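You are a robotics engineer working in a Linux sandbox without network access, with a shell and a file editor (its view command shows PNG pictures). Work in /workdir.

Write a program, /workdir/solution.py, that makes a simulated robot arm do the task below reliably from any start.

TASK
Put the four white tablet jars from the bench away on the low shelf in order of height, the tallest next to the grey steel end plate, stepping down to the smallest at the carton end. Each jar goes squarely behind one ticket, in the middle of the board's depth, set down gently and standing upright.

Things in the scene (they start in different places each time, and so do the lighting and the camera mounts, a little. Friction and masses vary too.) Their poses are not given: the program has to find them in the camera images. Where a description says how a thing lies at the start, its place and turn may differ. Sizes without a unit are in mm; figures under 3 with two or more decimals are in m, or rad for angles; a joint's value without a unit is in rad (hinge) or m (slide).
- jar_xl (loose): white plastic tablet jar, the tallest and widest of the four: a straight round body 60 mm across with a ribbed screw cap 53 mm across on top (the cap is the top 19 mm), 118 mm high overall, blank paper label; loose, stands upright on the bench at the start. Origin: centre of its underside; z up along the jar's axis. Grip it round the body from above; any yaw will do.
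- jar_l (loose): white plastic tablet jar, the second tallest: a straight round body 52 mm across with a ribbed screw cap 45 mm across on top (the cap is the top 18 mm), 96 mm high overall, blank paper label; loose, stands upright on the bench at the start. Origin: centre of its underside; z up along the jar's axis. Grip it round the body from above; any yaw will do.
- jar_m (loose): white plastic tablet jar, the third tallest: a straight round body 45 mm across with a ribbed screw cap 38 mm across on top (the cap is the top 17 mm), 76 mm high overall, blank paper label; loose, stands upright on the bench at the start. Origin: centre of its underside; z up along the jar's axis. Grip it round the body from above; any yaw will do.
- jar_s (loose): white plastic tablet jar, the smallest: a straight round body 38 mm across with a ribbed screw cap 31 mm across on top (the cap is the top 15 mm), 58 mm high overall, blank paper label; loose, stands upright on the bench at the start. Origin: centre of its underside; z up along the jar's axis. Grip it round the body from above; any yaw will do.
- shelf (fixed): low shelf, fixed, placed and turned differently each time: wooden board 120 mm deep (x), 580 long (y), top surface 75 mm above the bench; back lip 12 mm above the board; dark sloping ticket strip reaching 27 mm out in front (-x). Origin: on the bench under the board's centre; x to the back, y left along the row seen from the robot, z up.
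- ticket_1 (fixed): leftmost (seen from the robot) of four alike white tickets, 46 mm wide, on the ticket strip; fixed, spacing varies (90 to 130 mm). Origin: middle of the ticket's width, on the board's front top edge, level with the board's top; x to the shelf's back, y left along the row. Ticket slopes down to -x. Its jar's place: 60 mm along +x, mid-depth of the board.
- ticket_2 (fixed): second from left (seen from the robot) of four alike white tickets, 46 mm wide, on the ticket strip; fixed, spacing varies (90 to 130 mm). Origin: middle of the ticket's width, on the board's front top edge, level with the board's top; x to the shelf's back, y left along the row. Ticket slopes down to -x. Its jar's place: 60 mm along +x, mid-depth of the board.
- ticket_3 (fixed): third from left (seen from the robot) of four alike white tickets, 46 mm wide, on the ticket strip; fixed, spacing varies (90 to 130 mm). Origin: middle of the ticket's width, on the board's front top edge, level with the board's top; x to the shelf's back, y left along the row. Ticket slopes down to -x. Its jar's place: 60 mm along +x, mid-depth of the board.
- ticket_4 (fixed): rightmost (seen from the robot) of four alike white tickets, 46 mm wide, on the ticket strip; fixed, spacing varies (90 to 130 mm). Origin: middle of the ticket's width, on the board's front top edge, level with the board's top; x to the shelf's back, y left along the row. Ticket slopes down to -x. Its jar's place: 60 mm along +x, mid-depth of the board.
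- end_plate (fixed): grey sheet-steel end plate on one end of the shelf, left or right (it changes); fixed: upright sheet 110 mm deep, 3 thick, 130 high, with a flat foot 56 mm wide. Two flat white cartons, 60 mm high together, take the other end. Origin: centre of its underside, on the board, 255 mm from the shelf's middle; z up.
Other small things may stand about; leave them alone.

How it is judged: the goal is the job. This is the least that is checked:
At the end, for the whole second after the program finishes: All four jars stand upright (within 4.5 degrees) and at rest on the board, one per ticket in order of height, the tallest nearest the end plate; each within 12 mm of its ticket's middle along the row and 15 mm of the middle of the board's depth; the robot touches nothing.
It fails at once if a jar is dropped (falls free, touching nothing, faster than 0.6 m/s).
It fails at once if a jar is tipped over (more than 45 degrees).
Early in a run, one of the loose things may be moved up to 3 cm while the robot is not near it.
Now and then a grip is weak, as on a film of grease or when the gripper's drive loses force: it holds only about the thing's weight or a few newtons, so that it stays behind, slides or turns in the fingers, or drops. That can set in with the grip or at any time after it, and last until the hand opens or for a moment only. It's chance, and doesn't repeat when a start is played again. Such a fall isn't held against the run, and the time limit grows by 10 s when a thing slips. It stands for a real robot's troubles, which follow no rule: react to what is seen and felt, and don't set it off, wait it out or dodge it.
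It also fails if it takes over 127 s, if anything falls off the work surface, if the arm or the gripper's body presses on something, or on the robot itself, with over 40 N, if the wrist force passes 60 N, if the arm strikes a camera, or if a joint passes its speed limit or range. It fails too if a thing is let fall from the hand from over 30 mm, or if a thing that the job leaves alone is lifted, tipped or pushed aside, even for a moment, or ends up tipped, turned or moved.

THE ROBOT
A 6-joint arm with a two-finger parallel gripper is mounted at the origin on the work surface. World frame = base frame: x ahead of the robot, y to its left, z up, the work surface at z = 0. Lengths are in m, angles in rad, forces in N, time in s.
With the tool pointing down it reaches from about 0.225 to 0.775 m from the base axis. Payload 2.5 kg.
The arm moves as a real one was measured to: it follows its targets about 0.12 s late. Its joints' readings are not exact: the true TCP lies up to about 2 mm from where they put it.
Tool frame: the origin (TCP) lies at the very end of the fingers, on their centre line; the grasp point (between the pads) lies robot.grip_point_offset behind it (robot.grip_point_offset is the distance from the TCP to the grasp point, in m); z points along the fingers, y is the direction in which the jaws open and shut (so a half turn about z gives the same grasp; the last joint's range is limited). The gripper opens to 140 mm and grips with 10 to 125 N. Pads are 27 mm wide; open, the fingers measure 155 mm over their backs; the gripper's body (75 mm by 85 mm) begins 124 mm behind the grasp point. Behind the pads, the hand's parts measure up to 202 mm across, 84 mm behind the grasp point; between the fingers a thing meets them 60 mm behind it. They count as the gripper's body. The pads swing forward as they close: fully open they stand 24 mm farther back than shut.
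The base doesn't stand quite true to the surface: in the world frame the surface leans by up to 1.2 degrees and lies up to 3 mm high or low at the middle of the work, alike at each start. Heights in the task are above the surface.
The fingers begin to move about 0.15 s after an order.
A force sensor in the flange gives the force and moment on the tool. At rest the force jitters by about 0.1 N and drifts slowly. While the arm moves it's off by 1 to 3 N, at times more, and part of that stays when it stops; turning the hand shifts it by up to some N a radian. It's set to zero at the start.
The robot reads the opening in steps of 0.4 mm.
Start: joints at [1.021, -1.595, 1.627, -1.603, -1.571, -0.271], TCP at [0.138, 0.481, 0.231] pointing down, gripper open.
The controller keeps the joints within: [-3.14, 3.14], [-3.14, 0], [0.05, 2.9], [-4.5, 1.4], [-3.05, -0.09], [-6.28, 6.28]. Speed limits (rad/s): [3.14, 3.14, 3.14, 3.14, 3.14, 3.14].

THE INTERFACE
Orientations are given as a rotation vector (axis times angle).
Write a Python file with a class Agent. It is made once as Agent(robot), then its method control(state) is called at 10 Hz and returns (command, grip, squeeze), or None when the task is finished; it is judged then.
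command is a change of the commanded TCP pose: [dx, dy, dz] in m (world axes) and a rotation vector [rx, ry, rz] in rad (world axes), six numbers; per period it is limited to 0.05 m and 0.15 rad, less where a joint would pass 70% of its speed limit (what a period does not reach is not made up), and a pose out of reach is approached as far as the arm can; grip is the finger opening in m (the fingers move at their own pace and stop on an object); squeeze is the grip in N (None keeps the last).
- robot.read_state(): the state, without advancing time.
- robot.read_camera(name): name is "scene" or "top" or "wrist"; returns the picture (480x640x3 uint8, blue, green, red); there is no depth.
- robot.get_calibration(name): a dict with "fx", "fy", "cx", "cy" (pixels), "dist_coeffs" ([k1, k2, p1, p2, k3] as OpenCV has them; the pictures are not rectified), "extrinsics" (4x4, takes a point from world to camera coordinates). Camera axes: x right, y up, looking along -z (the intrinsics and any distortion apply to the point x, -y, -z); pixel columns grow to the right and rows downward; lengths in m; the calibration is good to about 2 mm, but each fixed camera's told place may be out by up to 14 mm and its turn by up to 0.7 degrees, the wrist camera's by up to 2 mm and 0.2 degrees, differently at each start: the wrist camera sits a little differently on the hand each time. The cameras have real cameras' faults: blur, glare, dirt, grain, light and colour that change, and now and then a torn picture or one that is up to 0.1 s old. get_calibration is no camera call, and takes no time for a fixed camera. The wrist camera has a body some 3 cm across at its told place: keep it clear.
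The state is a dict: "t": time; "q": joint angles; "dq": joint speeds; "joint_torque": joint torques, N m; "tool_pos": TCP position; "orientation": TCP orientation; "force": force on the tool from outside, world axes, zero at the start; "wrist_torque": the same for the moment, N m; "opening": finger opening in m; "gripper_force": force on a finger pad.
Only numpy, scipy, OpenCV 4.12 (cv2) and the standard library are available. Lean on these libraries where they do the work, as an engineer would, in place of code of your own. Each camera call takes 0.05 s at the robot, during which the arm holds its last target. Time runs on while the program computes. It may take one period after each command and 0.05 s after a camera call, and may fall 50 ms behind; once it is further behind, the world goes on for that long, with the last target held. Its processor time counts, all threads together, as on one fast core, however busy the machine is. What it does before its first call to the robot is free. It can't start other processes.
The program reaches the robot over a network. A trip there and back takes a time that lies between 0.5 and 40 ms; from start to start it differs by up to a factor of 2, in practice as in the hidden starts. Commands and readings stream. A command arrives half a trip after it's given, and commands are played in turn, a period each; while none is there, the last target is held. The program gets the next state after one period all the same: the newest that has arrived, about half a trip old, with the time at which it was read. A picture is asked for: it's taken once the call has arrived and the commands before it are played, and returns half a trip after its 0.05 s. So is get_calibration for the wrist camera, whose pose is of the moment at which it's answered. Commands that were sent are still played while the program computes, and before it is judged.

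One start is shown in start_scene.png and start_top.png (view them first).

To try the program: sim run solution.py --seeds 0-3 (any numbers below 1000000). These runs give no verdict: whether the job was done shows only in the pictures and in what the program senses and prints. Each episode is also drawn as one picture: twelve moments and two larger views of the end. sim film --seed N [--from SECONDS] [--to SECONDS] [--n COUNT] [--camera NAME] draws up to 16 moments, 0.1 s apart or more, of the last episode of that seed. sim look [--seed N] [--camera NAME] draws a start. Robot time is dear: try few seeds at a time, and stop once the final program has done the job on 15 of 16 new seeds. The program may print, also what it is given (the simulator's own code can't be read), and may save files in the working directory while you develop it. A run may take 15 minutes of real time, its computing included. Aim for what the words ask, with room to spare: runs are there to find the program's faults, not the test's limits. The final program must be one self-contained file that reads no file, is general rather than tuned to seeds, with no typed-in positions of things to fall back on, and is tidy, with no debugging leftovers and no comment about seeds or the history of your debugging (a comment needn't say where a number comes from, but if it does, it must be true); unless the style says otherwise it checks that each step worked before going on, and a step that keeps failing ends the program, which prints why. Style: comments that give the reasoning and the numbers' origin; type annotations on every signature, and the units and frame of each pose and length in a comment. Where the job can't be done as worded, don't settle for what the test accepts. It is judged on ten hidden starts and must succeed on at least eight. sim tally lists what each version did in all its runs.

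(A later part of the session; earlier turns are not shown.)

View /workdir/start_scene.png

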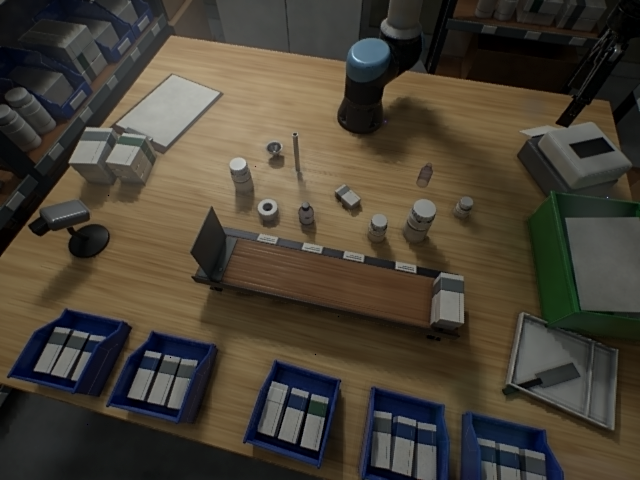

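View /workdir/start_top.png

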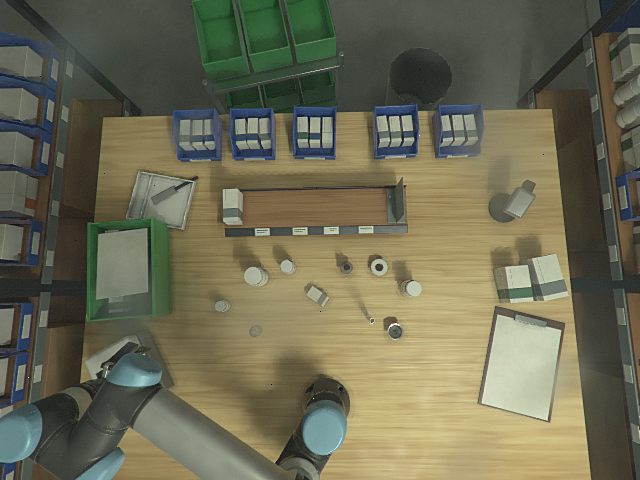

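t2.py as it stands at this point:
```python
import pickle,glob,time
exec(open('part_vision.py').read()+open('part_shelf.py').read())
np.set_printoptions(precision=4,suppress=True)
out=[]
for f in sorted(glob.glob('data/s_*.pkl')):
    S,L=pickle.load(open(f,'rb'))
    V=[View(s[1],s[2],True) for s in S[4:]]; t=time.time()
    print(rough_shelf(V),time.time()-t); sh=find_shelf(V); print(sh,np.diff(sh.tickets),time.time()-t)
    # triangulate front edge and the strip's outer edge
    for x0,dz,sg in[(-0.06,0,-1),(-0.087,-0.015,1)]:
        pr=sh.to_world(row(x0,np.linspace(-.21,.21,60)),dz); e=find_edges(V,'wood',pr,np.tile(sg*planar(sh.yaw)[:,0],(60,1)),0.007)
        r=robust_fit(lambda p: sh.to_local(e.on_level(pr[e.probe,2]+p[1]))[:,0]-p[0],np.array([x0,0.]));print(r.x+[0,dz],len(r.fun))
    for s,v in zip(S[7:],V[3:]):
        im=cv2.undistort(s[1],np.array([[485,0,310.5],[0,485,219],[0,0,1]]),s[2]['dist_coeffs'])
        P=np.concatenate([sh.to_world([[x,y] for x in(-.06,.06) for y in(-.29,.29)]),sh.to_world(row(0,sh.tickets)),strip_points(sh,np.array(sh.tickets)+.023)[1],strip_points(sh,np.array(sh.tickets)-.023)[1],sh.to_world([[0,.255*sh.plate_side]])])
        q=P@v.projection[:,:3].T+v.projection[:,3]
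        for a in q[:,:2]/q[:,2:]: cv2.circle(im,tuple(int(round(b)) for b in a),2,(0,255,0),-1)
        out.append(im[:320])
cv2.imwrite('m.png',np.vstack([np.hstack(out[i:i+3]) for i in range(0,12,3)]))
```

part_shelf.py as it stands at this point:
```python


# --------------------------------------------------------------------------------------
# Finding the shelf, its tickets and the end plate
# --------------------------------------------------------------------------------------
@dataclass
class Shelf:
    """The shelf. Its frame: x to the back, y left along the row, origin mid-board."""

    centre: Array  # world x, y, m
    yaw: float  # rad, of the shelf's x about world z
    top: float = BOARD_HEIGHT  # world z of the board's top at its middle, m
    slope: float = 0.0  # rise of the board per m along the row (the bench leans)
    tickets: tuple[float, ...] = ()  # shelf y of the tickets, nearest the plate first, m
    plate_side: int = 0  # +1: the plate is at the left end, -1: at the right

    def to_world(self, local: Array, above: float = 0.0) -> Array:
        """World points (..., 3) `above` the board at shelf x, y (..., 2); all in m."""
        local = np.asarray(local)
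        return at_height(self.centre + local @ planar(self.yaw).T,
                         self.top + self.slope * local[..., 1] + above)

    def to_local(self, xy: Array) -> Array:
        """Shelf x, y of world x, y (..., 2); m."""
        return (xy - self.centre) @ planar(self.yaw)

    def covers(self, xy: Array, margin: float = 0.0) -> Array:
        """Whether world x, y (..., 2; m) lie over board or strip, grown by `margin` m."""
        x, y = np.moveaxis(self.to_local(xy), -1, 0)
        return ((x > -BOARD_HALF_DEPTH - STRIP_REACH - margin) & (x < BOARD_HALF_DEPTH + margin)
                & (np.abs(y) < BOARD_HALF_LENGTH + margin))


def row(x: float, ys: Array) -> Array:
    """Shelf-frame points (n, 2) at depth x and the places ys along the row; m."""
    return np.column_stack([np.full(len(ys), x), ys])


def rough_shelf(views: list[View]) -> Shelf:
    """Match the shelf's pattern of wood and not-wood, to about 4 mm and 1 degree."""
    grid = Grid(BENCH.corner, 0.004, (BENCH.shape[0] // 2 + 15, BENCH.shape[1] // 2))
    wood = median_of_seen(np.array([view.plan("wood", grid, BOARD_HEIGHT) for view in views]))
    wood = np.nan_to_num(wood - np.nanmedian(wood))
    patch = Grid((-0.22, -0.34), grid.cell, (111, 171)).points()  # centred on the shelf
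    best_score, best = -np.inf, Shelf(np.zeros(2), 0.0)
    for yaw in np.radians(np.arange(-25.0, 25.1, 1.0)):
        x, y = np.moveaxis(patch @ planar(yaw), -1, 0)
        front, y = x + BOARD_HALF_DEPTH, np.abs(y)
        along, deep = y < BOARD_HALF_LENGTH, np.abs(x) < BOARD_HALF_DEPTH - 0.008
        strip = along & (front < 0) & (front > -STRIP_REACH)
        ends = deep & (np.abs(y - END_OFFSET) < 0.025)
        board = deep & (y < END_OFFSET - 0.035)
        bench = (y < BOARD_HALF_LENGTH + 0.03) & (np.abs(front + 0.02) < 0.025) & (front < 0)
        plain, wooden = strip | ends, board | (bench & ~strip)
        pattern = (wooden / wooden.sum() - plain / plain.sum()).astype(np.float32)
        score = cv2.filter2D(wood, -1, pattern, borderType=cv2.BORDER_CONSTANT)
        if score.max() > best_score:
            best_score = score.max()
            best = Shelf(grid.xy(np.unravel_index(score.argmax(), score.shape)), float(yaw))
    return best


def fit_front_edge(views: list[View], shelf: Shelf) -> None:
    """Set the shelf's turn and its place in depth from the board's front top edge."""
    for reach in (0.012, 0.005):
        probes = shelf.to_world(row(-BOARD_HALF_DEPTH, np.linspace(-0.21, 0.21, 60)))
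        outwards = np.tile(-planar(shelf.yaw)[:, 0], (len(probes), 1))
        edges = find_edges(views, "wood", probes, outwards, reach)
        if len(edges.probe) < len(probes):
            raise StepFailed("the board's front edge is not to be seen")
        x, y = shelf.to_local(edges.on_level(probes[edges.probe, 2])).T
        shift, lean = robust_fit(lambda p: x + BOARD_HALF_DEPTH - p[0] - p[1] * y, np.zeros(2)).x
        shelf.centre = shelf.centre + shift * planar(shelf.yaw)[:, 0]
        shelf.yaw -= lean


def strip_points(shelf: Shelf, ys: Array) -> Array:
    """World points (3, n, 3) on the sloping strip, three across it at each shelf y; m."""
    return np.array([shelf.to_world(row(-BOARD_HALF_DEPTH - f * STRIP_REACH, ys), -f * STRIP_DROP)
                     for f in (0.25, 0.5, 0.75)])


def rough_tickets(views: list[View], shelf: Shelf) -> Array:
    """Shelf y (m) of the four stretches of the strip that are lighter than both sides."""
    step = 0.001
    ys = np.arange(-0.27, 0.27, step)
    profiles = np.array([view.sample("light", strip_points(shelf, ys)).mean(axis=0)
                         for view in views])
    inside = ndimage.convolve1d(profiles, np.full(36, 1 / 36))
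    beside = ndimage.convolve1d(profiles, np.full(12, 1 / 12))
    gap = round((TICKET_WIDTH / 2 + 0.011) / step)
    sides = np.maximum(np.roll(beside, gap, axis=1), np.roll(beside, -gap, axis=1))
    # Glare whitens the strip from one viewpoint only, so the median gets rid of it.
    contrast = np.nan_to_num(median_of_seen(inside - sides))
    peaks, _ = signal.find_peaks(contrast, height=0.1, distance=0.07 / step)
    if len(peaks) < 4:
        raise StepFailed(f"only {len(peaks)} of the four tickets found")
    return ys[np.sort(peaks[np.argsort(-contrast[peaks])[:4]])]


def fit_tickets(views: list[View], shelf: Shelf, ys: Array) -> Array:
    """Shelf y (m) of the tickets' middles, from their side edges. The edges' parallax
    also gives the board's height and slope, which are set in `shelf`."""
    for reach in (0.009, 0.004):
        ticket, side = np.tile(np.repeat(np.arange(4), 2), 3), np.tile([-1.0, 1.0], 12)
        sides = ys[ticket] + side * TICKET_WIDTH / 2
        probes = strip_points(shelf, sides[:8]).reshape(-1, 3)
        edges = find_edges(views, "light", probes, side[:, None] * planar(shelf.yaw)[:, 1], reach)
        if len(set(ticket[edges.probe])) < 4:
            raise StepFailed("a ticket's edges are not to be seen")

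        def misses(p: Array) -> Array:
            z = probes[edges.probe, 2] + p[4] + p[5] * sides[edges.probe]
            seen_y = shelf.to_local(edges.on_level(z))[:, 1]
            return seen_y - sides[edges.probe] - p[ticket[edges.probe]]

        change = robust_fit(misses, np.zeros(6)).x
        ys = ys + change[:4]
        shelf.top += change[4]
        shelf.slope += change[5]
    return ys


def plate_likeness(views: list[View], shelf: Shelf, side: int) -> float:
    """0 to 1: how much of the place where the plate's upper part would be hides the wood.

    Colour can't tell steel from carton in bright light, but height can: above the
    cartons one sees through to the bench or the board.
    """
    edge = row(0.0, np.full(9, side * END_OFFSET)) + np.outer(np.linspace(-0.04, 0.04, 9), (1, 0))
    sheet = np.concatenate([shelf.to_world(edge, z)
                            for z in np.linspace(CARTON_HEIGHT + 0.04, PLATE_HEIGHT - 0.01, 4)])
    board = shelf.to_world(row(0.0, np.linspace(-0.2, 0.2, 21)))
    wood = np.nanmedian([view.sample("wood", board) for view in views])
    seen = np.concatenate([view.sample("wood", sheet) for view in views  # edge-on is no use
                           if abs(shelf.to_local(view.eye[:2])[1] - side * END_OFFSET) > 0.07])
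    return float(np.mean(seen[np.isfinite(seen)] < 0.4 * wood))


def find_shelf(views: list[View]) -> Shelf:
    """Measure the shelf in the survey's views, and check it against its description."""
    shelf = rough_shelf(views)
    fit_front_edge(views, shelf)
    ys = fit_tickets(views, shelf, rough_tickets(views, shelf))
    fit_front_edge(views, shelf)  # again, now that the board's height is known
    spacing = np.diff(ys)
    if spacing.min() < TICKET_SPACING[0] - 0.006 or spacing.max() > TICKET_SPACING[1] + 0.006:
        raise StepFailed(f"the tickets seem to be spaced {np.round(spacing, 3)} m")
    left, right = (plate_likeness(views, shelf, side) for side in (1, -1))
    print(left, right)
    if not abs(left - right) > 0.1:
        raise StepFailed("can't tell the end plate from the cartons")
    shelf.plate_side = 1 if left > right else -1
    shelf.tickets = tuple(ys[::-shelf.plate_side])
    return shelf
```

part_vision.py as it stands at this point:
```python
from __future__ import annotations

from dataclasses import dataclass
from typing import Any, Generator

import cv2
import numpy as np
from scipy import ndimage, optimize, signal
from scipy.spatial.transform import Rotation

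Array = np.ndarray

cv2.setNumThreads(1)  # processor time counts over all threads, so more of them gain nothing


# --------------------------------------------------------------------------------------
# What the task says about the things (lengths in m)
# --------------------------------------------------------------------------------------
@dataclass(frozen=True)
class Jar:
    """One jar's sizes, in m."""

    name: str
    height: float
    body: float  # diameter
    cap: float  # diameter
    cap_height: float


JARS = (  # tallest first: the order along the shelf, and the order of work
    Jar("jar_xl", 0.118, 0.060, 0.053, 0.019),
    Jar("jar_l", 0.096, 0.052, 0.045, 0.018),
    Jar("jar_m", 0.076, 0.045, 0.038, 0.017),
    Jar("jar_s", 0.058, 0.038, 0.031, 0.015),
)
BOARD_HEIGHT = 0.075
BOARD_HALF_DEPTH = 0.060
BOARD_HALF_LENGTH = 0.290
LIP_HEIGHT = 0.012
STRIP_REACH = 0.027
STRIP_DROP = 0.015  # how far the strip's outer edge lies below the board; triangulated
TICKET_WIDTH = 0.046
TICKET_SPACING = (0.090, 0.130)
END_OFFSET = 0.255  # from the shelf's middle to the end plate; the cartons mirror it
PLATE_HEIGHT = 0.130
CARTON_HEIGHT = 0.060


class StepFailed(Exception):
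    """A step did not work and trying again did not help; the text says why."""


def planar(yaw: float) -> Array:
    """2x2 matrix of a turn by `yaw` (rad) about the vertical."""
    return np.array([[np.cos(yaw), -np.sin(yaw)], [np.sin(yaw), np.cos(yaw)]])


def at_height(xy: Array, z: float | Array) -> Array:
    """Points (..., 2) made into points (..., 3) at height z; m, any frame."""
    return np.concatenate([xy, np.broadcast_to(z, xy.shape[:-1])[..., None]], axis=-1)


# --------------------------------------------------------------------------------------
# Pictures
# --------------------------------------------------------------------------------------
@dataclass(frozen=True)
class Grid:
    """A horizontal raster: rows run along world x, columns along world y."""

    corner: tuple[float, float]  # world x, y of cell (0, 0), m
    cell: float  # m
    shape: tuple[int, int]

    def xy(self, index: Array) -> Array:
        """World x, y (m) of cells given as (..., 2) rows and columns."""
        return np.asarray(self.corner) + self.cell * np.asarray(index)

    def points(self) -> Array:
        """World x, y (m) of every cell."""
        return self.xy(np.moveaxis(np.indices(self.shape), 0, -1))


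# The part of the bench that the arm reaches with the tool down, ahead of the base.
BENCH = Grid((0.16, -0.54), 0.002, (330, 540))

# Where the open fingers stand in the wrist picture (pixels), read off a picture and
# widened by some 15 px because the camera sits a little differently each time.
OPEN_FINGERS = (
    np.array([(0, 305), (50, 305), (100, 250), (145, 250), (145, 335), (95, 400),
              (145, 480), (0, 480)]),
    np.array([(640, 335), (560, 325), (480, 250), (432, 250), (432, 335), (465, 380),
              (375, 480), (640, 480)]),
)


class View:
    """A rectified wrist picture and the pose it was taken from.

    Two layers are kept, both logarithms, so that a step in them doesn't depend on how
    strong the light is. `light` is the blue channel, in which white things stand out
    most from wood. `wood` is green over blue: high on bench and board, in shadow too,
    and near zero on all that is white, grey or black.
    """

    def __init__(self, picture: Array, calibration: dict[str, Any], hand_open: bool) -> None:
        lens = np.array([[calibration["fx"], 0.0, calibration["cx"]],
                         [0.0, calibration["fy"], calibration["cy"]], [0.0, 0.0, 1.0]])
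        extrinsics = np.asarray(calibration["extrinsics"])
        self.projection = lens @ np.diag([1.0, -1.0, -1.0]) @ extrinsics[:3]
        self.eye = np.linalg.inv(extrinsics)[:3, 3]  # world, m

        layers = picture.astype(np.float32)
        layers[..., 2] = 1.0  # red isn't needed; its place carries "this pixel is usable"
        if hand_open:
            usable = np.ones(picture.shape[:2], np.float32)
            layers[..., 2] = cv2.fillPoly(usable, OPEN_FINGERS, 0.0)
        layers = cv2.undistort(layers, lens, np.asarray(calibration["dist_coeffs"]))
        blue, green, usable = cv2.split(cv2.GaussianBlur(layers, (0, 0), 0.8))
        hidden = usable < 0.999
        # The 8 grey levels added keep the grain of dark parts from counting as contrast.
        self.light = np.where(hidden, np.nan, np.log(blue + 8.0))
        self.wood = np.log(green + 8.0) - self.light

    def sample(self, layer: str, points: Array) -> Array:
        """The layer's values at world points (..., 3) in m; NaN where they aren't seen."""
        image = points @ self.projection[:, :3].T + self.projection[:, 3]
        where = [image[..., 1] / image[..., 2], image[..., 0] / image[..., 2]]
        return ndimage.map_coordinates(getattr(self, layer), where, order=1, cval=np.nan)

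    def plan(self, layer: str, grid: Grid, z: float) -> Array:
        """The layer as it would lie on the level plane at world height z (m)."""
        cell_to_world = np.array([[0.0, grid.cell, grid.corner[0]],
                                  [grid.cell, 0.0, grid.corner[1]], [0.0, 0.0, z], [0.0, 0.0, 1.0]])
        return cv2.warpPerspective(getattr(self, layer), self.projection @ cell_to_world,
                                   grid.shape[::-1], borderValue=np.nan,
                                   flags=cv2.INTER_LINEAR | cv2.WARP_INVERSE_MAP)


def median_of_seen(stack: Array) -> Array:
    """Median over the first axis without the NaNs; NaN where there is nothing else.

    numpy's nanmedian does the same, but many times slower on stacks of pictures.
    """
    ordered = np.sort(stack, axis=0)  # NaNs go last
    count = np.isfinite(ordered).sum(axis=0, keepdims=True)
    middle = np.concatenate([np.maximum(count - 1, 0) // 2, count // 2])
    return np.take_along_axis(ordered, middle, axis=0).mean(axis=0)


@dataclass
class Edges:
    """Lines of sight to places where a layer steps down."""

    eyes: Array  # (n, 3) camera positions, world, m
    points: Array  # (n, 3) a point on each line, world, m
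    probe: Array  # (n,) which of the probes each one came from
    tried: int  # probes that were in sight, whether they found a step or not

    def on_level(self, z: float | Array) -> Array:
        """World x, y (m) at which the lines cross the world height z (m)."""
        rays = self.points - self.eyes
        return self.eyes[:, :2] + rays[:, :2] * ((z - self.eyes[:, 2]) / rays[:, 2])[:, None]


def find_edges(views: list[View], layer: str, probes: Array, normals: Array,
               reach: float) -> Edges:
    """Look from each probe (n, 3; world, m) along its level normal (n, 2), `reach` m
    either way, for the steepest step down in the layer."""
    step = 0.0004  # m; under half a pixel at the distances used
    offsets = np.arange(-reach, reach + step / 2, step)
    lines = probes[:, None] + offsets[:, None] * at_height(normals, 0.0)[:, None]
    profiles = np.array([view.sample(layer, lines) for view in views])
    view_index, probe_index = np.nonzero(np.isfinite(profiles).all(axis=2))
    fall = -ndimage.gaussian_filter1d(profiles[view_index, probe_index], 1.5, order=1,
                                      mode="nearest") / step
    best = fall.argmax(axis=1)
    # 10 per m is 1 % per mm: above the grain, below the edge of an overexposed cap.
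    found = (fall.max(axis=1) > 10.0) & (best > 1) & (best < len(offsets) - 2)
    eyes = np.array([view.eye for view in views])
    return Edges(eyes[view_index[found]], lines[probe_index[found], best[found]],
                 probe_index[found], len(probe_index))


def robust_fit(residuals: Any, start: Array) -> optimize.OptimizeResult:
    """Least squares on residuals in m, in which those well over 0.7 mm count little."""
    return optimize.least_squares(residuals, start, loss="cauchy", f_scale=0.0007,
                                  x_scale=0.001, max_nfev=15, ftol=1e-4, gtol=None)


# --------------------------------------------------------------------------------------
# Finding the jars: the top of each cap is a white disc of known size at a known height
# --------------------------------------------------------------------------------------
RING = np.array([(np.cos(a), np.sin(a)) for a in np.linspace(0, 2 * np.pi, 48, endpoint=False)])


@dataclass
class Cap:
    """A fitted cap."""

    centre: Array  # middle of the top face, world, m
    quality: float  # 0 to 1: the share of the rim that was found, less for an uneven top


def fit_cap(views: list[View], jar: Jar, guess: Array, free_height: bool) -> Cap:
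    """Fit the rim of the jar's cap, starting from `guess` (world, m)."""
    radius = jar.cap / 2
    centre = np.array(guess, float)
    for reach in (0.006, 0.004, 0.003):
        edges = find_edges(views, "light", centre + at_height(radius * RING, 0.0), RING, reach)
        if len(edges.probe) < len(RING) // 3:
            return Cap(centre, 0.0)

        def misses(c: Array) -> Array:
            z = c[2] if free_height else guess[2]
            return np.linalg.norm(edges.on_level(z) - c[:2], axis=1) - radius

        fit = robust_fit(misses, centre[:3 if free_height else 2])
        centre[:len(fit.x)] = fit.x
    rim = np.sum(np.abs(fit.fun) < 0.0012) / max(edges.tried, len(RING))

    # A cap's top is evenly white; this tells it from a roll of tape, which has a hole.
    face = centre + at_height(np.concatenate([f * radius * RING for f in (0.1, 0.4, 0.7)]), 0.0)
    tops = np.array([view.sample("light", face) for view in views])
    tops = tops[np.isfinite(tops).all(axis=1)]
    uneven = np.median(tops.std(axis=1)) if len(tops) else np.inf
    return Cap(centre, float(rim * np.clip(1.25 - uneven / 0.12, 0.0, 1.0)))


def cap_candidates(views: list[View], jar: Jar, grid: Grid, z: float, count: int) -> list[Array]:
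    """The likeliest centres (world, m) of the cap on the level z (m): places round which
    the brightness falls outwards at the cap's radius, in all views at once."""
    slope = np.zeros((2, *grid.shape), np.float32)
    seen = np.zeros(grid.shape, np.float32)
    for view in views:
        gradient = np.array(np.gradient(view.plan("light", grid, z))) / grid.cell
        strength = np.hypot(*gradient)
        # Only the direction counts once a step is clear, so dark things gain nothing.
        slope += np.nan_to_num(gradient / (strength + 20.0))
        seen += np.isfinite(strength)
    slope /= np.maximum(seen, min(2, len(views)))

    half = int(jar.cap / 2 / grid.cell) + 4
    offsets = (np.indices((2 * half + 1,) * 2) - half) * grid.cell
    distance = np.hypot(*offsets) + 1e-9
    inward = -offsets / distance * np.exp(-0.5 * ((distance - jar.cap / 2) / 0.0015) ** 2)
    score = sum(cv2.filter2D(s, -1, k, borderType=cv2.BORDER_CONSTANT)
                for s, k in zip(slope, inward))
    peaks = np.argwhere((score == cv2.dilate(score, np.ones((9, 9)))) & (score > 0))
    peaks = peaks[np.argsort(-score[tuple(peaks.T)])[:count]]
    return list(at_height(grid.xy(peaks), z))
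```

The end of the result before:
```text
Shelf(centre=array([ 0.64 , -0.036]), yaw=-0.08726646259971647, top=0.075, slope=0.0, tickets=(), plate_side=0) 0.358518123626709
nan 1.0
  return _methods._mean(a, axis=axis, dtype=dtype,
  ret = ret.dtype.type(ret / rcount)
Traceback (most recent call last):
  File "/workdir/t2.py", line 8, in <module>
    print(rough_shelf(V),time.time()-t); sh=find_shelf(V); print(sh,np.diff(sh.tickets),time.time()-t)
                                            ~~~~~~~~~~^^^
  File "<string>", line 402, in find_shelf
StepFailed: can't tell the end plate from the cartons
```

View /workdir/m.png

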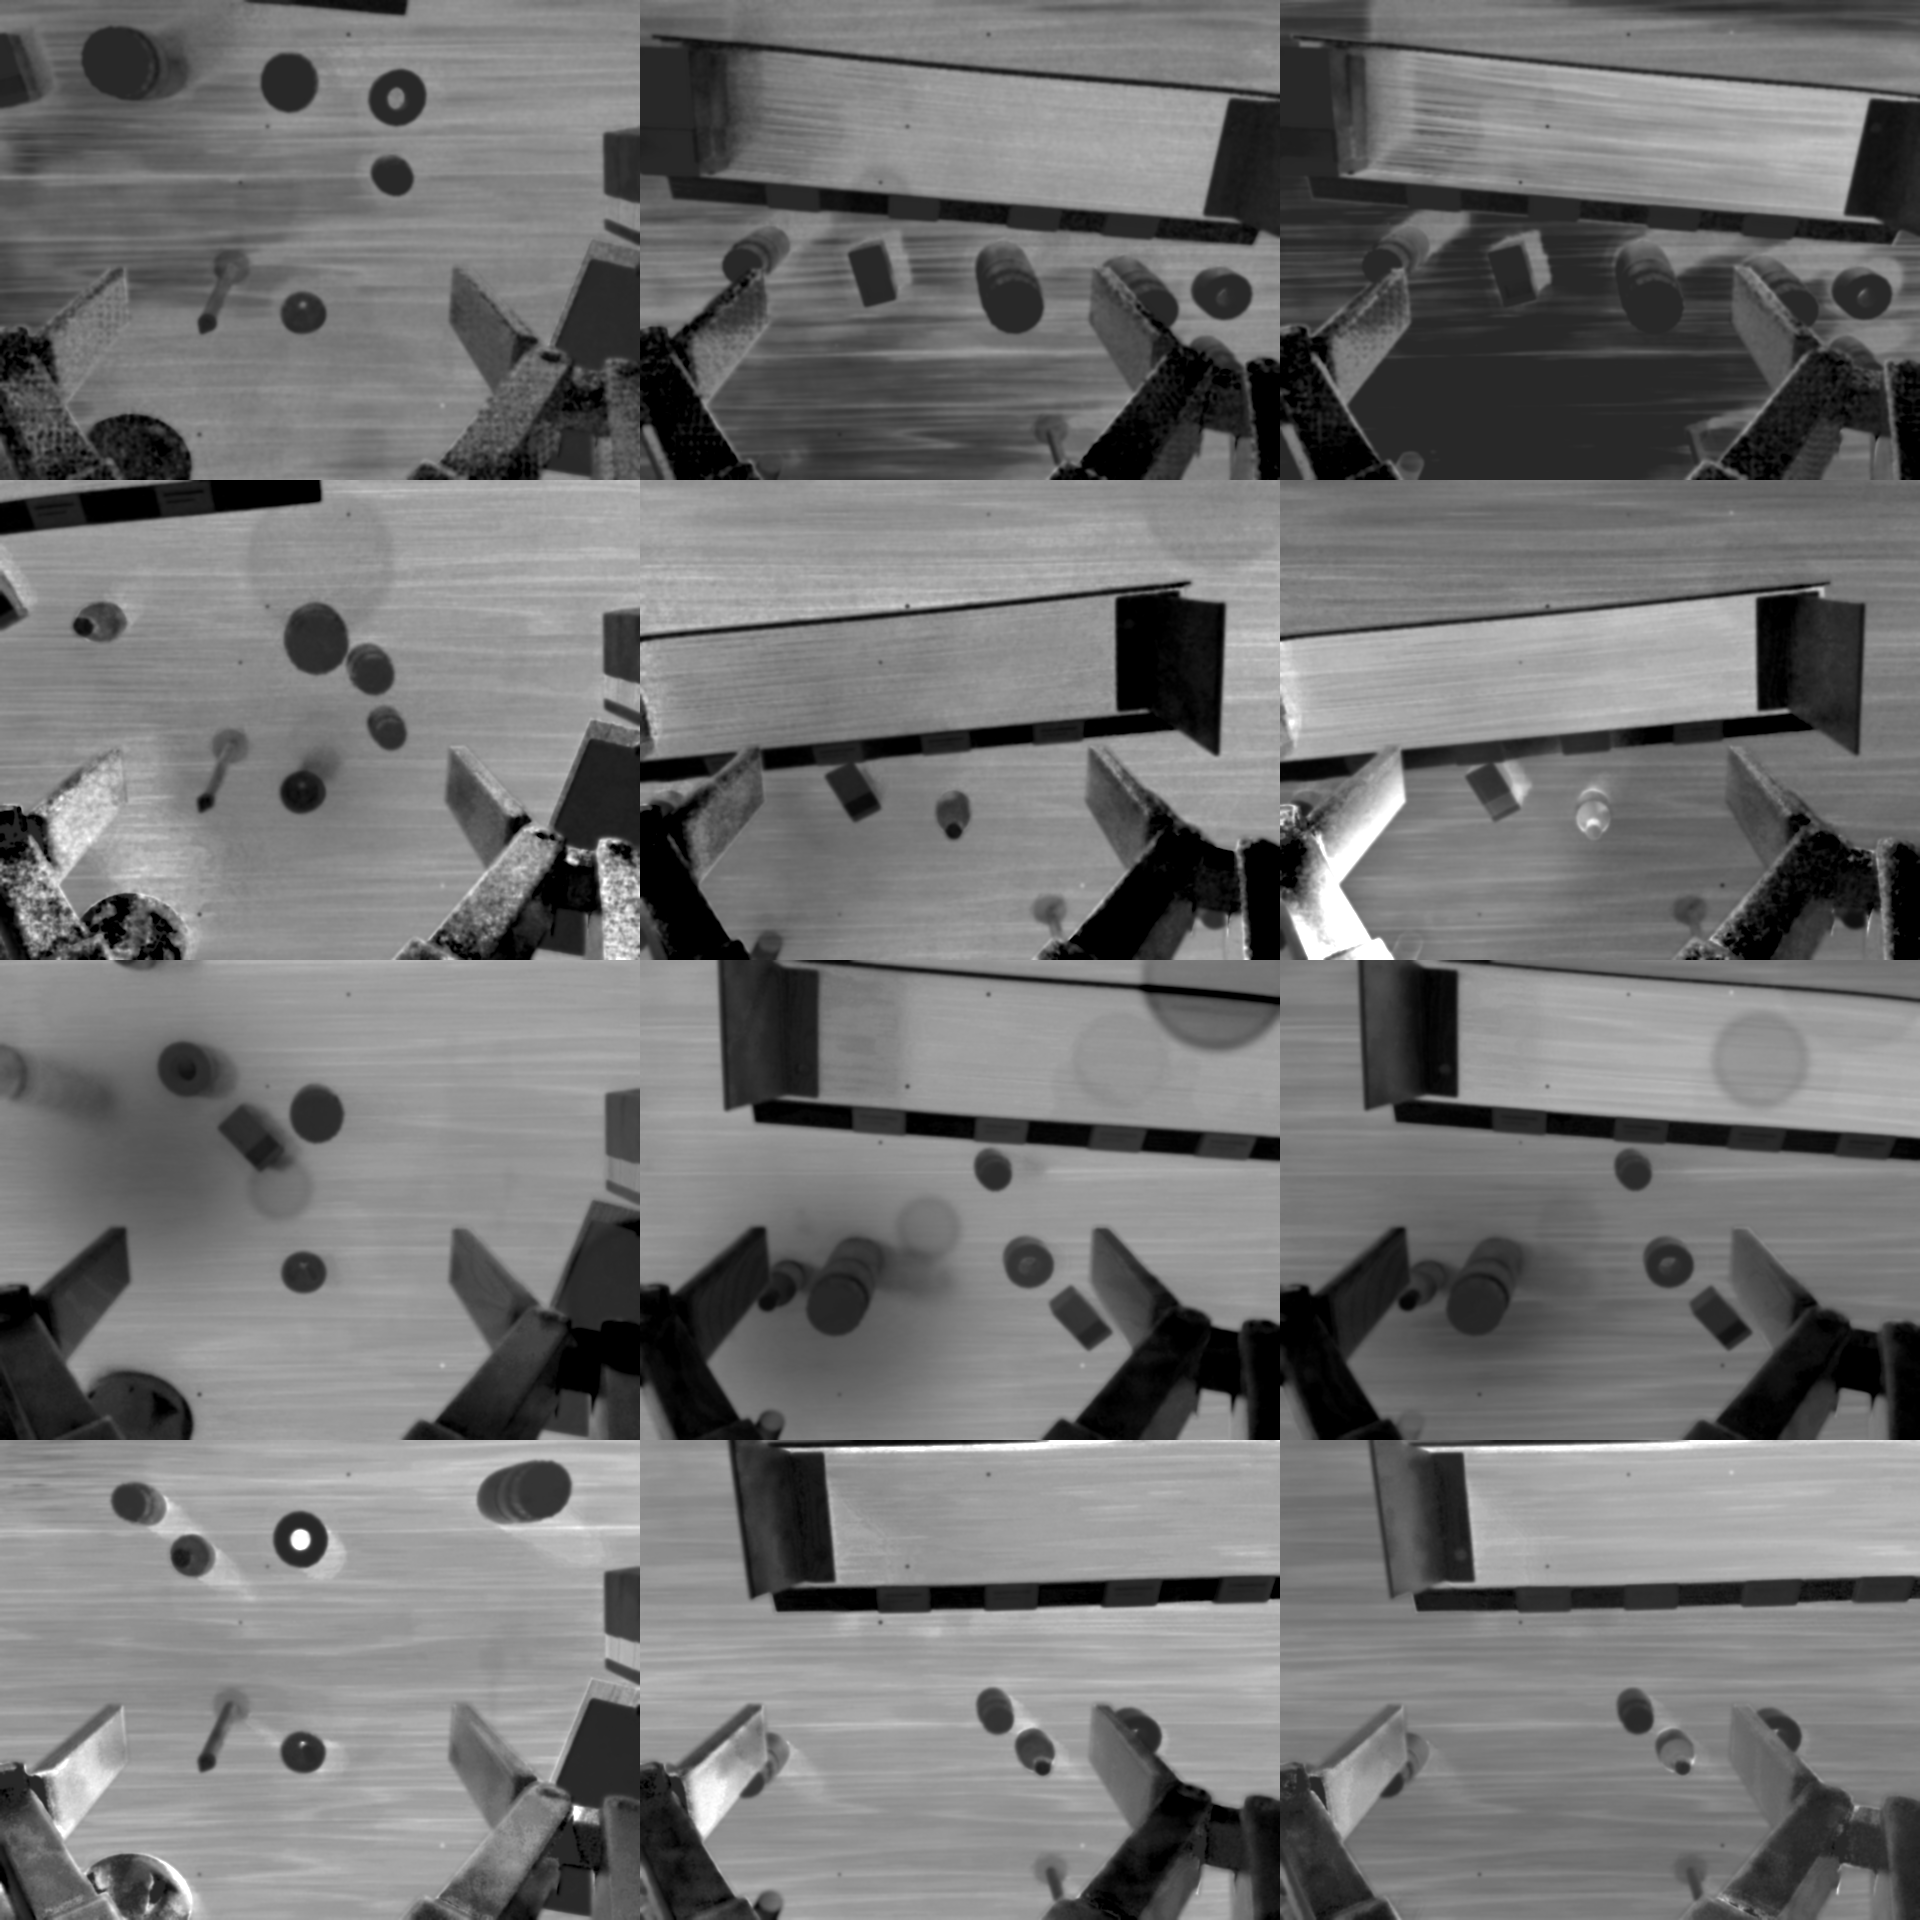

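```bash
cd /workdir; python3 - <<'E'
s=open('part_shelf.py').read()
a=s.index('def plate_likeness'); b=s.index('def find_shelf')
s=s[:a]+'''def plate_evidence(views: list[View], shelf: Shelf, side: int, ticket_y: float) -> float:
    """Higher the more one end (+1 left, -1 right) looks like the plate; 0 for cartons.

    Two signs are added up, as very bright light weakens the first and things in the
    background the second: steel is darker than the nearest ticket (at shelf y
    `ticket_y`, m), and seen aslant the plate hides wood that shows above the cartons.
    """
    xs = np.linspace(-0.04, 0.04, 9)
    line = np.column_stack([xs, np.full(9, side * END_OFFSET)])
    lid = np.concatenate([shelf.to_world(line + (0.0, dy), CARTON_HEIGHT)
                          for dy in (-0.012, 0.0, 0.012)])
    sheet = np.concatenate([shelf.to_world(line, PLATE_HEIGHT - dz) for dz in (0.008, 0.014)])
    ticket = strip_points(shelf, ticket_y + np.linspace(-0.018, 0.018, 7))
    board = shelf.to_world(row(0.0, np.linspace(-0.2, 0.2, 21)))

    darker = median_of_seen(np.array([np.percentile(view.sample("light", ticket), 75)
                                      - np.median(view.sample("light", lid)) for view in views]))
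    wood = np.nanmedian([view.sample("wood", board) for view in views])
    behind = np.array([view.sample("wood", sheet) for view in views
                       if abs(shelf.to_local(view.eye[:2])[1] - side * END_OFFSET) > 0.17])
    hidden = np.sum(behind < 0.4 * wood) / max(np.isfinite(behind).sum(), 1)
    print('end', side, darker, hidden, np.isfinite(behind).sum())  # DEBUG
    return float(darker + 0.5 * hidden)


'''+s[b:]
s=s.replace('''    left, right = (plate_likeness(views, shelf, side) for side in (1, -1))
    print(left, right)
''','''    left, right = plate_evidence(views, shelf, 1, ys[-1]), plate_evidence(views, shelf, -1, ys[0])
''')
open('part_shelf.py','w').write(s)
E
cat > part_map.py <<'E'


def find_jars(views: list[View], shelf: Shelf) -> dict[Jar, Array]:
    """Cap centres (world, m) of the jars that stand on the bench."""
    found: list[tuple[Jar, Cap]] = []
    for jar in JARS:
        guesses = [guess for guess in cap_candidates(views, jar, BENCH, jar.height, 30)
                   if not shelf.covers(guess[:2], 0.005)]
        found += [(jar, fit_cap(views, jar, guess, True)) for guess in guesses[:4]]
    # The bench is within 13 mm of z = 0 all over (3 mm, and 1.2 degrees over 0.45 m). A
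    # jar taken for another comes out some 20 mm off, and its rim fits worse too.
    found = [(jar, cap) for jar, cap in found
             if cap.quality > MIN_QUALITY and abs(cap.centre[2] - jar.height) < 0.013]
    caps: dict[Jar, Array] = {}
    for jar, cap in sorted(found, key=lambda f: 20.0 * abs(f[1].centre[2] - f[0].height)
                           - f[1].quality):
        if jar not in caps and all(np.linalg.norm((cap.centre - c)[:2]) > 0.03
                                   for c in caps.values()):
            caps[jar] = cap.centre
            print(jar.name, cap.centre - (0, 0, jar.height), cap.quality)  # DEBUG
    return caps


# --------------------------------------------------------------------------------------
# What is in the way. Obstacles are points (n, 3): world x, y and the z of the top there.
# --------------------------------------------------------------------------------------
def clutter_heights(views: list[View]) -> Array:
    """Obstacles from carving: a place is free if any view sees wood through it."""
    grid = Grid(BENCH.corner, 0.003, (BENCH.shape[0] * 2 // 3, BENCH.shape[1] * 2 // 3))
    layer = 0.012  # m
    standing = np.ones(grid.shape, bool)
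    top = np.zeros(grid.shape)
    for z in np.arange(layer, 0.17, layer):
        plans = np.array([view.plan("thing", grid, z) for view in views])
        standing &= (np.fmin.reduce(plans) > 0.5) & (np.isfinite(plans).sum(axis=0) > 0)
        top[standing] = z + layer
    return at_height(grid.points(), top)[top > 0]


def shelf_obstacles(shelf: Shelf) -> Array:
    """Strip, board, lip, cartons and plate as obstacles."""
    local = np.mgrid[-BOARD_HALF_DEPTH - STRIP_REACH:BOARD_HALF_DEPTH + 0.005:0.004,
                     -BOARD_HALF_LENGTH:BOARD_HALF_LENGTH + 0.002:0.004].reshape(2, -1).T
    x, y = local[:, 0], local[:, 1] * shelf.plate_side
    on_board = x > -BOARD_HALF_DEPTH
    points = shelf.to_world(local)
    points[:, 2] += np.select([on_board & (np.abs(y - END_OFFSET) < 0.006),
                               on_board & (np.abs(y + END_OFFSET) < 0.03),
                               x > BOARD_HALF_DEPTH - 0.002],
                              [PLATE_HEIGHT, CARTON_HEIGHT, LIP_HEIGHT])
    return points


def jar_obstacles(jar: Jar, cap: Array) -> Array:
    """A standing jar, its cap's centre at `cap` (world, m), as obstacles."""
    return cap + at_height(jar.body / 2 * RING, 0.0)


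def hand_clearance(obstacles: Array, tcp: Array, yaw: float, opening: float) -> float:
    """The least level distance (m) from the obstacles to a hand that comes straight down
    to `tcp` (world, m), turned to `yaw` (rad) and open by `opening` (m)."""
    # Lowest point above the TCP, half size along tool x, half size along tool y (m). From
    # the task: 27 mm pads, 7.5 mm thick; links 31 mm outside the pads, which begin where
    # the 65 mm pads end; then the body. Each is rounded up.
    parts = ((0.0, 0.0135, opening / 2 + 0.009),
             (0.045, 0.020, opening / 2 + 0.022),
             (0.060, 0.022, max(opening / 2 + 0.034, 0.066)),
             (0.130, 0.045, 0.066))
    local = np.abs((obstacles[:, :2] - tcp[:2]) @ planar(yaw))
    least = np.inf
    for rise, half_x, half_y in parts:
        outside = local[obstacles[:, 2] > tcp[2] + rise - 0.005] - (half_x, half_y)
        # Negative inside the part, so that the least bad of bad choices can be told.
        distance = np.hypot(*np.maximum(outside, 0.0).T) + np.minimum(outside.max(axis=1), 0.0)
        least = min(least, distance.min(initial=np.inf))
    return float(least)


def highest_near(obstacles: Array, start: Array, end: Array, radius: float) -> float:
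    """World z (m) of the highest obstacle within `radius` m of a level, straight path
    from `start` to `end` (world, m)."""
    offsets, path = obstacles[:, :2] - start[:2], end[:2] - start[:2]
    share = np.clip(offsets @ path / (path @ path + 1e-12), 0.0, 1.0)
    near = np.linalg.norm(offsets - share[:, None] * path, axis=1) < radius
    return float(obstacles[near, 2].max(initial=0.0))
E
python3 - <<'E'
s=open('/workdir/part_vision.py').read()
s=s.replace('''    def sample(self''','''    @cached_property
    def thing(self) -> Array:
        """A third layer: 1 where something other than wood is seen, 0 on wood.

        Coloured light and glare shift the wood's colour, so each pixel is compared with
        the wood round it: the upper third of a window wider than any of the things.
        """
        coarse = np.nan_to_num(self.wood[8::16, 8::16])
        around = cv2.resize(ndimage.percentile_filter(coarse, 67, size=11), self.wood.shape[::-1])
        other = (self.wood < 0.67 * around).astype(np.uint8)
        other = cv2.morphologyEx(other, cv2.MORPH_OPEN, np.ones((4, 4)))  # grain, hot pixels
        other = cv2.dilate(other, np.ones((3, 3)))  # for the errors between views
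        return np.where(np.isnan(self.wood), self.wood, other)

    def sample(self''').replace("from typing","from functools import cached_property\nfrom typing")
s=s.replace('''

@dataclass
class Cap:''','''MIN_QUALITY = 0.3  # true caps score 0.5 (overexposed) to 1


@dataclass
class Cap:''')
open('/workdir/part_vision.py','w').write(s)
E
cat >> t2.py <<'E'
exec(open('part_map.py').read())
out=[]
for f in sorted(glob.glob('data/s_*.pkl')):
    S,L=pickle.load(open(f,'rb'))
    V=[View(s[1],s[2],True) for s in S[4:]]; sh=find_shelf(V); t=time.time()
    caps=find_jars(V,sh); t1=time.time(); ob=clutter_heights(V); print(t1-t,time.time()-t1,len(ob))
    im=np.zeros((330,540),np.uint8); ij=((ob[:,:2]-BENCH.corner)/.002).round().astype(int).clip(0,[329,539]); im[ij[:,0],ij[:,1]]=ob[:,2]*1400
    im=cv2.applyColorMap(cv2.dilate(im,np.ones((2,2))),cv2.COLORMAP_TURBO)[::-1,::-1]
    th=cv2.cvtColor(cv2.resize((np.nan_to_num(V[1].thing,nan=.5)*255).astype(np.uint8),(440,330)),cv2.COLOR_GRAY2BGR)
    out.append(np.hstack([im,th]))
cv2.imwrite('m2.png',np.vstack([np.hstack(out[:2]),np.hstack(out[2:])]))
E
rm m.png; OMP_NUM_THREADS=1 python3 t2.py
```

```text
Shelf(centre=array([ 0.64 , -0.036]), yaw=-0.08726646259971647, top=0.075, slope=0.0, tickets=(), plate_side=0) 0.28337812423706055
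end 1 0.0 0.0 0
end -1 0.11355114 0.0 0
Shelf(centre=array([ 0.6406, -0.0361]), yaw=np.float64(-0.09226961971306896), top=np.float64(0.07898925559936187), slope=np.float64(0.010728886978671933), tickets=(np.float64(-0.16079744219629716), np.float64(-0.06079317258870043), np.float64(0.056267502798482), np.float64(0.1735146833818167)), plate_side=-1) [0.1    0.1171 0.1172] 0.5227422714233398
[-0.0557  0.0193] 149
[-0.0715  0.0434] 152
Shelf(centre=array([0.584, 0.06 ]), yaw=0.10471975511965978, top=0.075, slope=0.0, tickets=(), plate_side=0) 0.33300280570983887
end 1 0.112257004 0.0 0
end -1 0.6311183 1.0 18
Shelf(centre=array([0.5823, 0.0598]), yaw=np.float64(0.0999387924625095), top=np.float64(0.08097406390914749), slope=np.float64(0.011676731336982302), tickets=(np.float64(-0.17007242142889908), np.float64(-0.055465839394151714), np.float64(0.05502234743510078), np.float64(0.16292870992420544)), plate_side=-1) [0.1146 0.1105 0.1079] 0.7064371109008789
[-0.0602 -0.0047] 208
[-0.0863 -0.0126] 249
Shelf(centre=array([ 0.68 , -0.116]), yaw=-0.06981317007977318, top=0.075, slope=0.0, tickets=(), plate_side=0) 0.24900174140930176
end 1 0.69743395 0.0 0
end -1 0.03753805 0.0 0
Shelf(centre=array([ 0.679 , -0.1159]), yaw=np.float64(-0.0737524975465944), top=np.float64(0.07919345967571802), slope=np.float64(-0.017468505253071583), tickets=(np.float64(0.1696422614395903), np.float64(0.05440221382906737), np.float64(-0.05961886055174924), np.float64(-0.16351641867854014)), plate_side=1) [-0.1152 -0.114  -0.1039] 0.5123100280761719
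[-0.0583  0.0132] 145
[-0.0834  0.    ] 150
Shelf(centre=array([ 0.7  , -0.128]), yaw=0.017453292519943295, top=0.075, slope=0.0, tickets=(), plate_side=0) 0.2934844493865967
end 1 0.85813284 0.0 0
end -1 0.017325878 0.0 16
Shelf(centre=array([ 0.698, -0.128]), yaw=np.float64(0.022687783957346722), top=np.float64(0.08017085769234313), slope=np.float64(-0.01127526717700765), tickets=(np.float64(0.16435542224449753), np.float64(0.06448192339992953), np.float64(-0.053194370573862844), np.float64(-0.1569333617384017)), plate_side=1) [-0.0999 -0.1177 -0.1037] 0.6605229377746582
[-0.0687 -0.0867] 141
[-0.0796  0.0294] 146
end 1 0.0 0.0 0
end -1 0.11355114 0.0 0
jar_m [0.5131 0.1998 0.0031] 0.7133333333333334
jar_l [ 0.4723 -0.2078 -0.    ] 0.5694444444444444
jar_xl [ 0.4859 -0.0685 -0.0006] 0.5426008968609866
jar_s [ 0.378  -0.3165 -0.004 ] 0.5467625899280576
0.5003650188446045 0.15732073783874512 7126
end 1 0.112257004 0.0 0
end -1 0.6311183 1.0 18
jar_s [ 0.2958 -0.314  -0.0035] 0.832
jar_l [0.3045 0.3415 0.0031] 0.8072289156626506
jar_xl [ 0.402  -0.2339 -0.0014] 0.7464690506458282
jar_m [ 0.3644 -0.2919 -0.0025] 0.7152777777777778
0.5129148960113525 0.15173768997192383 5327
end 1 0.69743395 0.0 0
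end -1 0.03753805 0.0 0
jar_l [ 0.4045 -0.2344 -0.002 ] 0.9861111111111112
jar_s [ 0.5597 -0.0552 -0.0016] 0.9722222222222222
jar_xl [ 0.4419  0.1038 -0.0003] 0.9319371727748691
jar_m [0.4022 0.3775 0.0023] 0.96
0.46819233894348145 0.14467167854309082 8683
end 1 0.85813284 0.0 0
end -1 0.017325878 0.0 16
jar_m [0.4325 0.2059 0.0024] 0.9513888888888888
jar_l [ 0.4967 -0.429  -0.001 ] 0.9210526315789473
jar_s [ 0.4892 -0.0583 -0.0004] 0.7638888888888888
jar_xl [0.3111 0.3383 0.0004] 0.7419354838709677
0.2961006164550781 0.0999293327331543 7456
```

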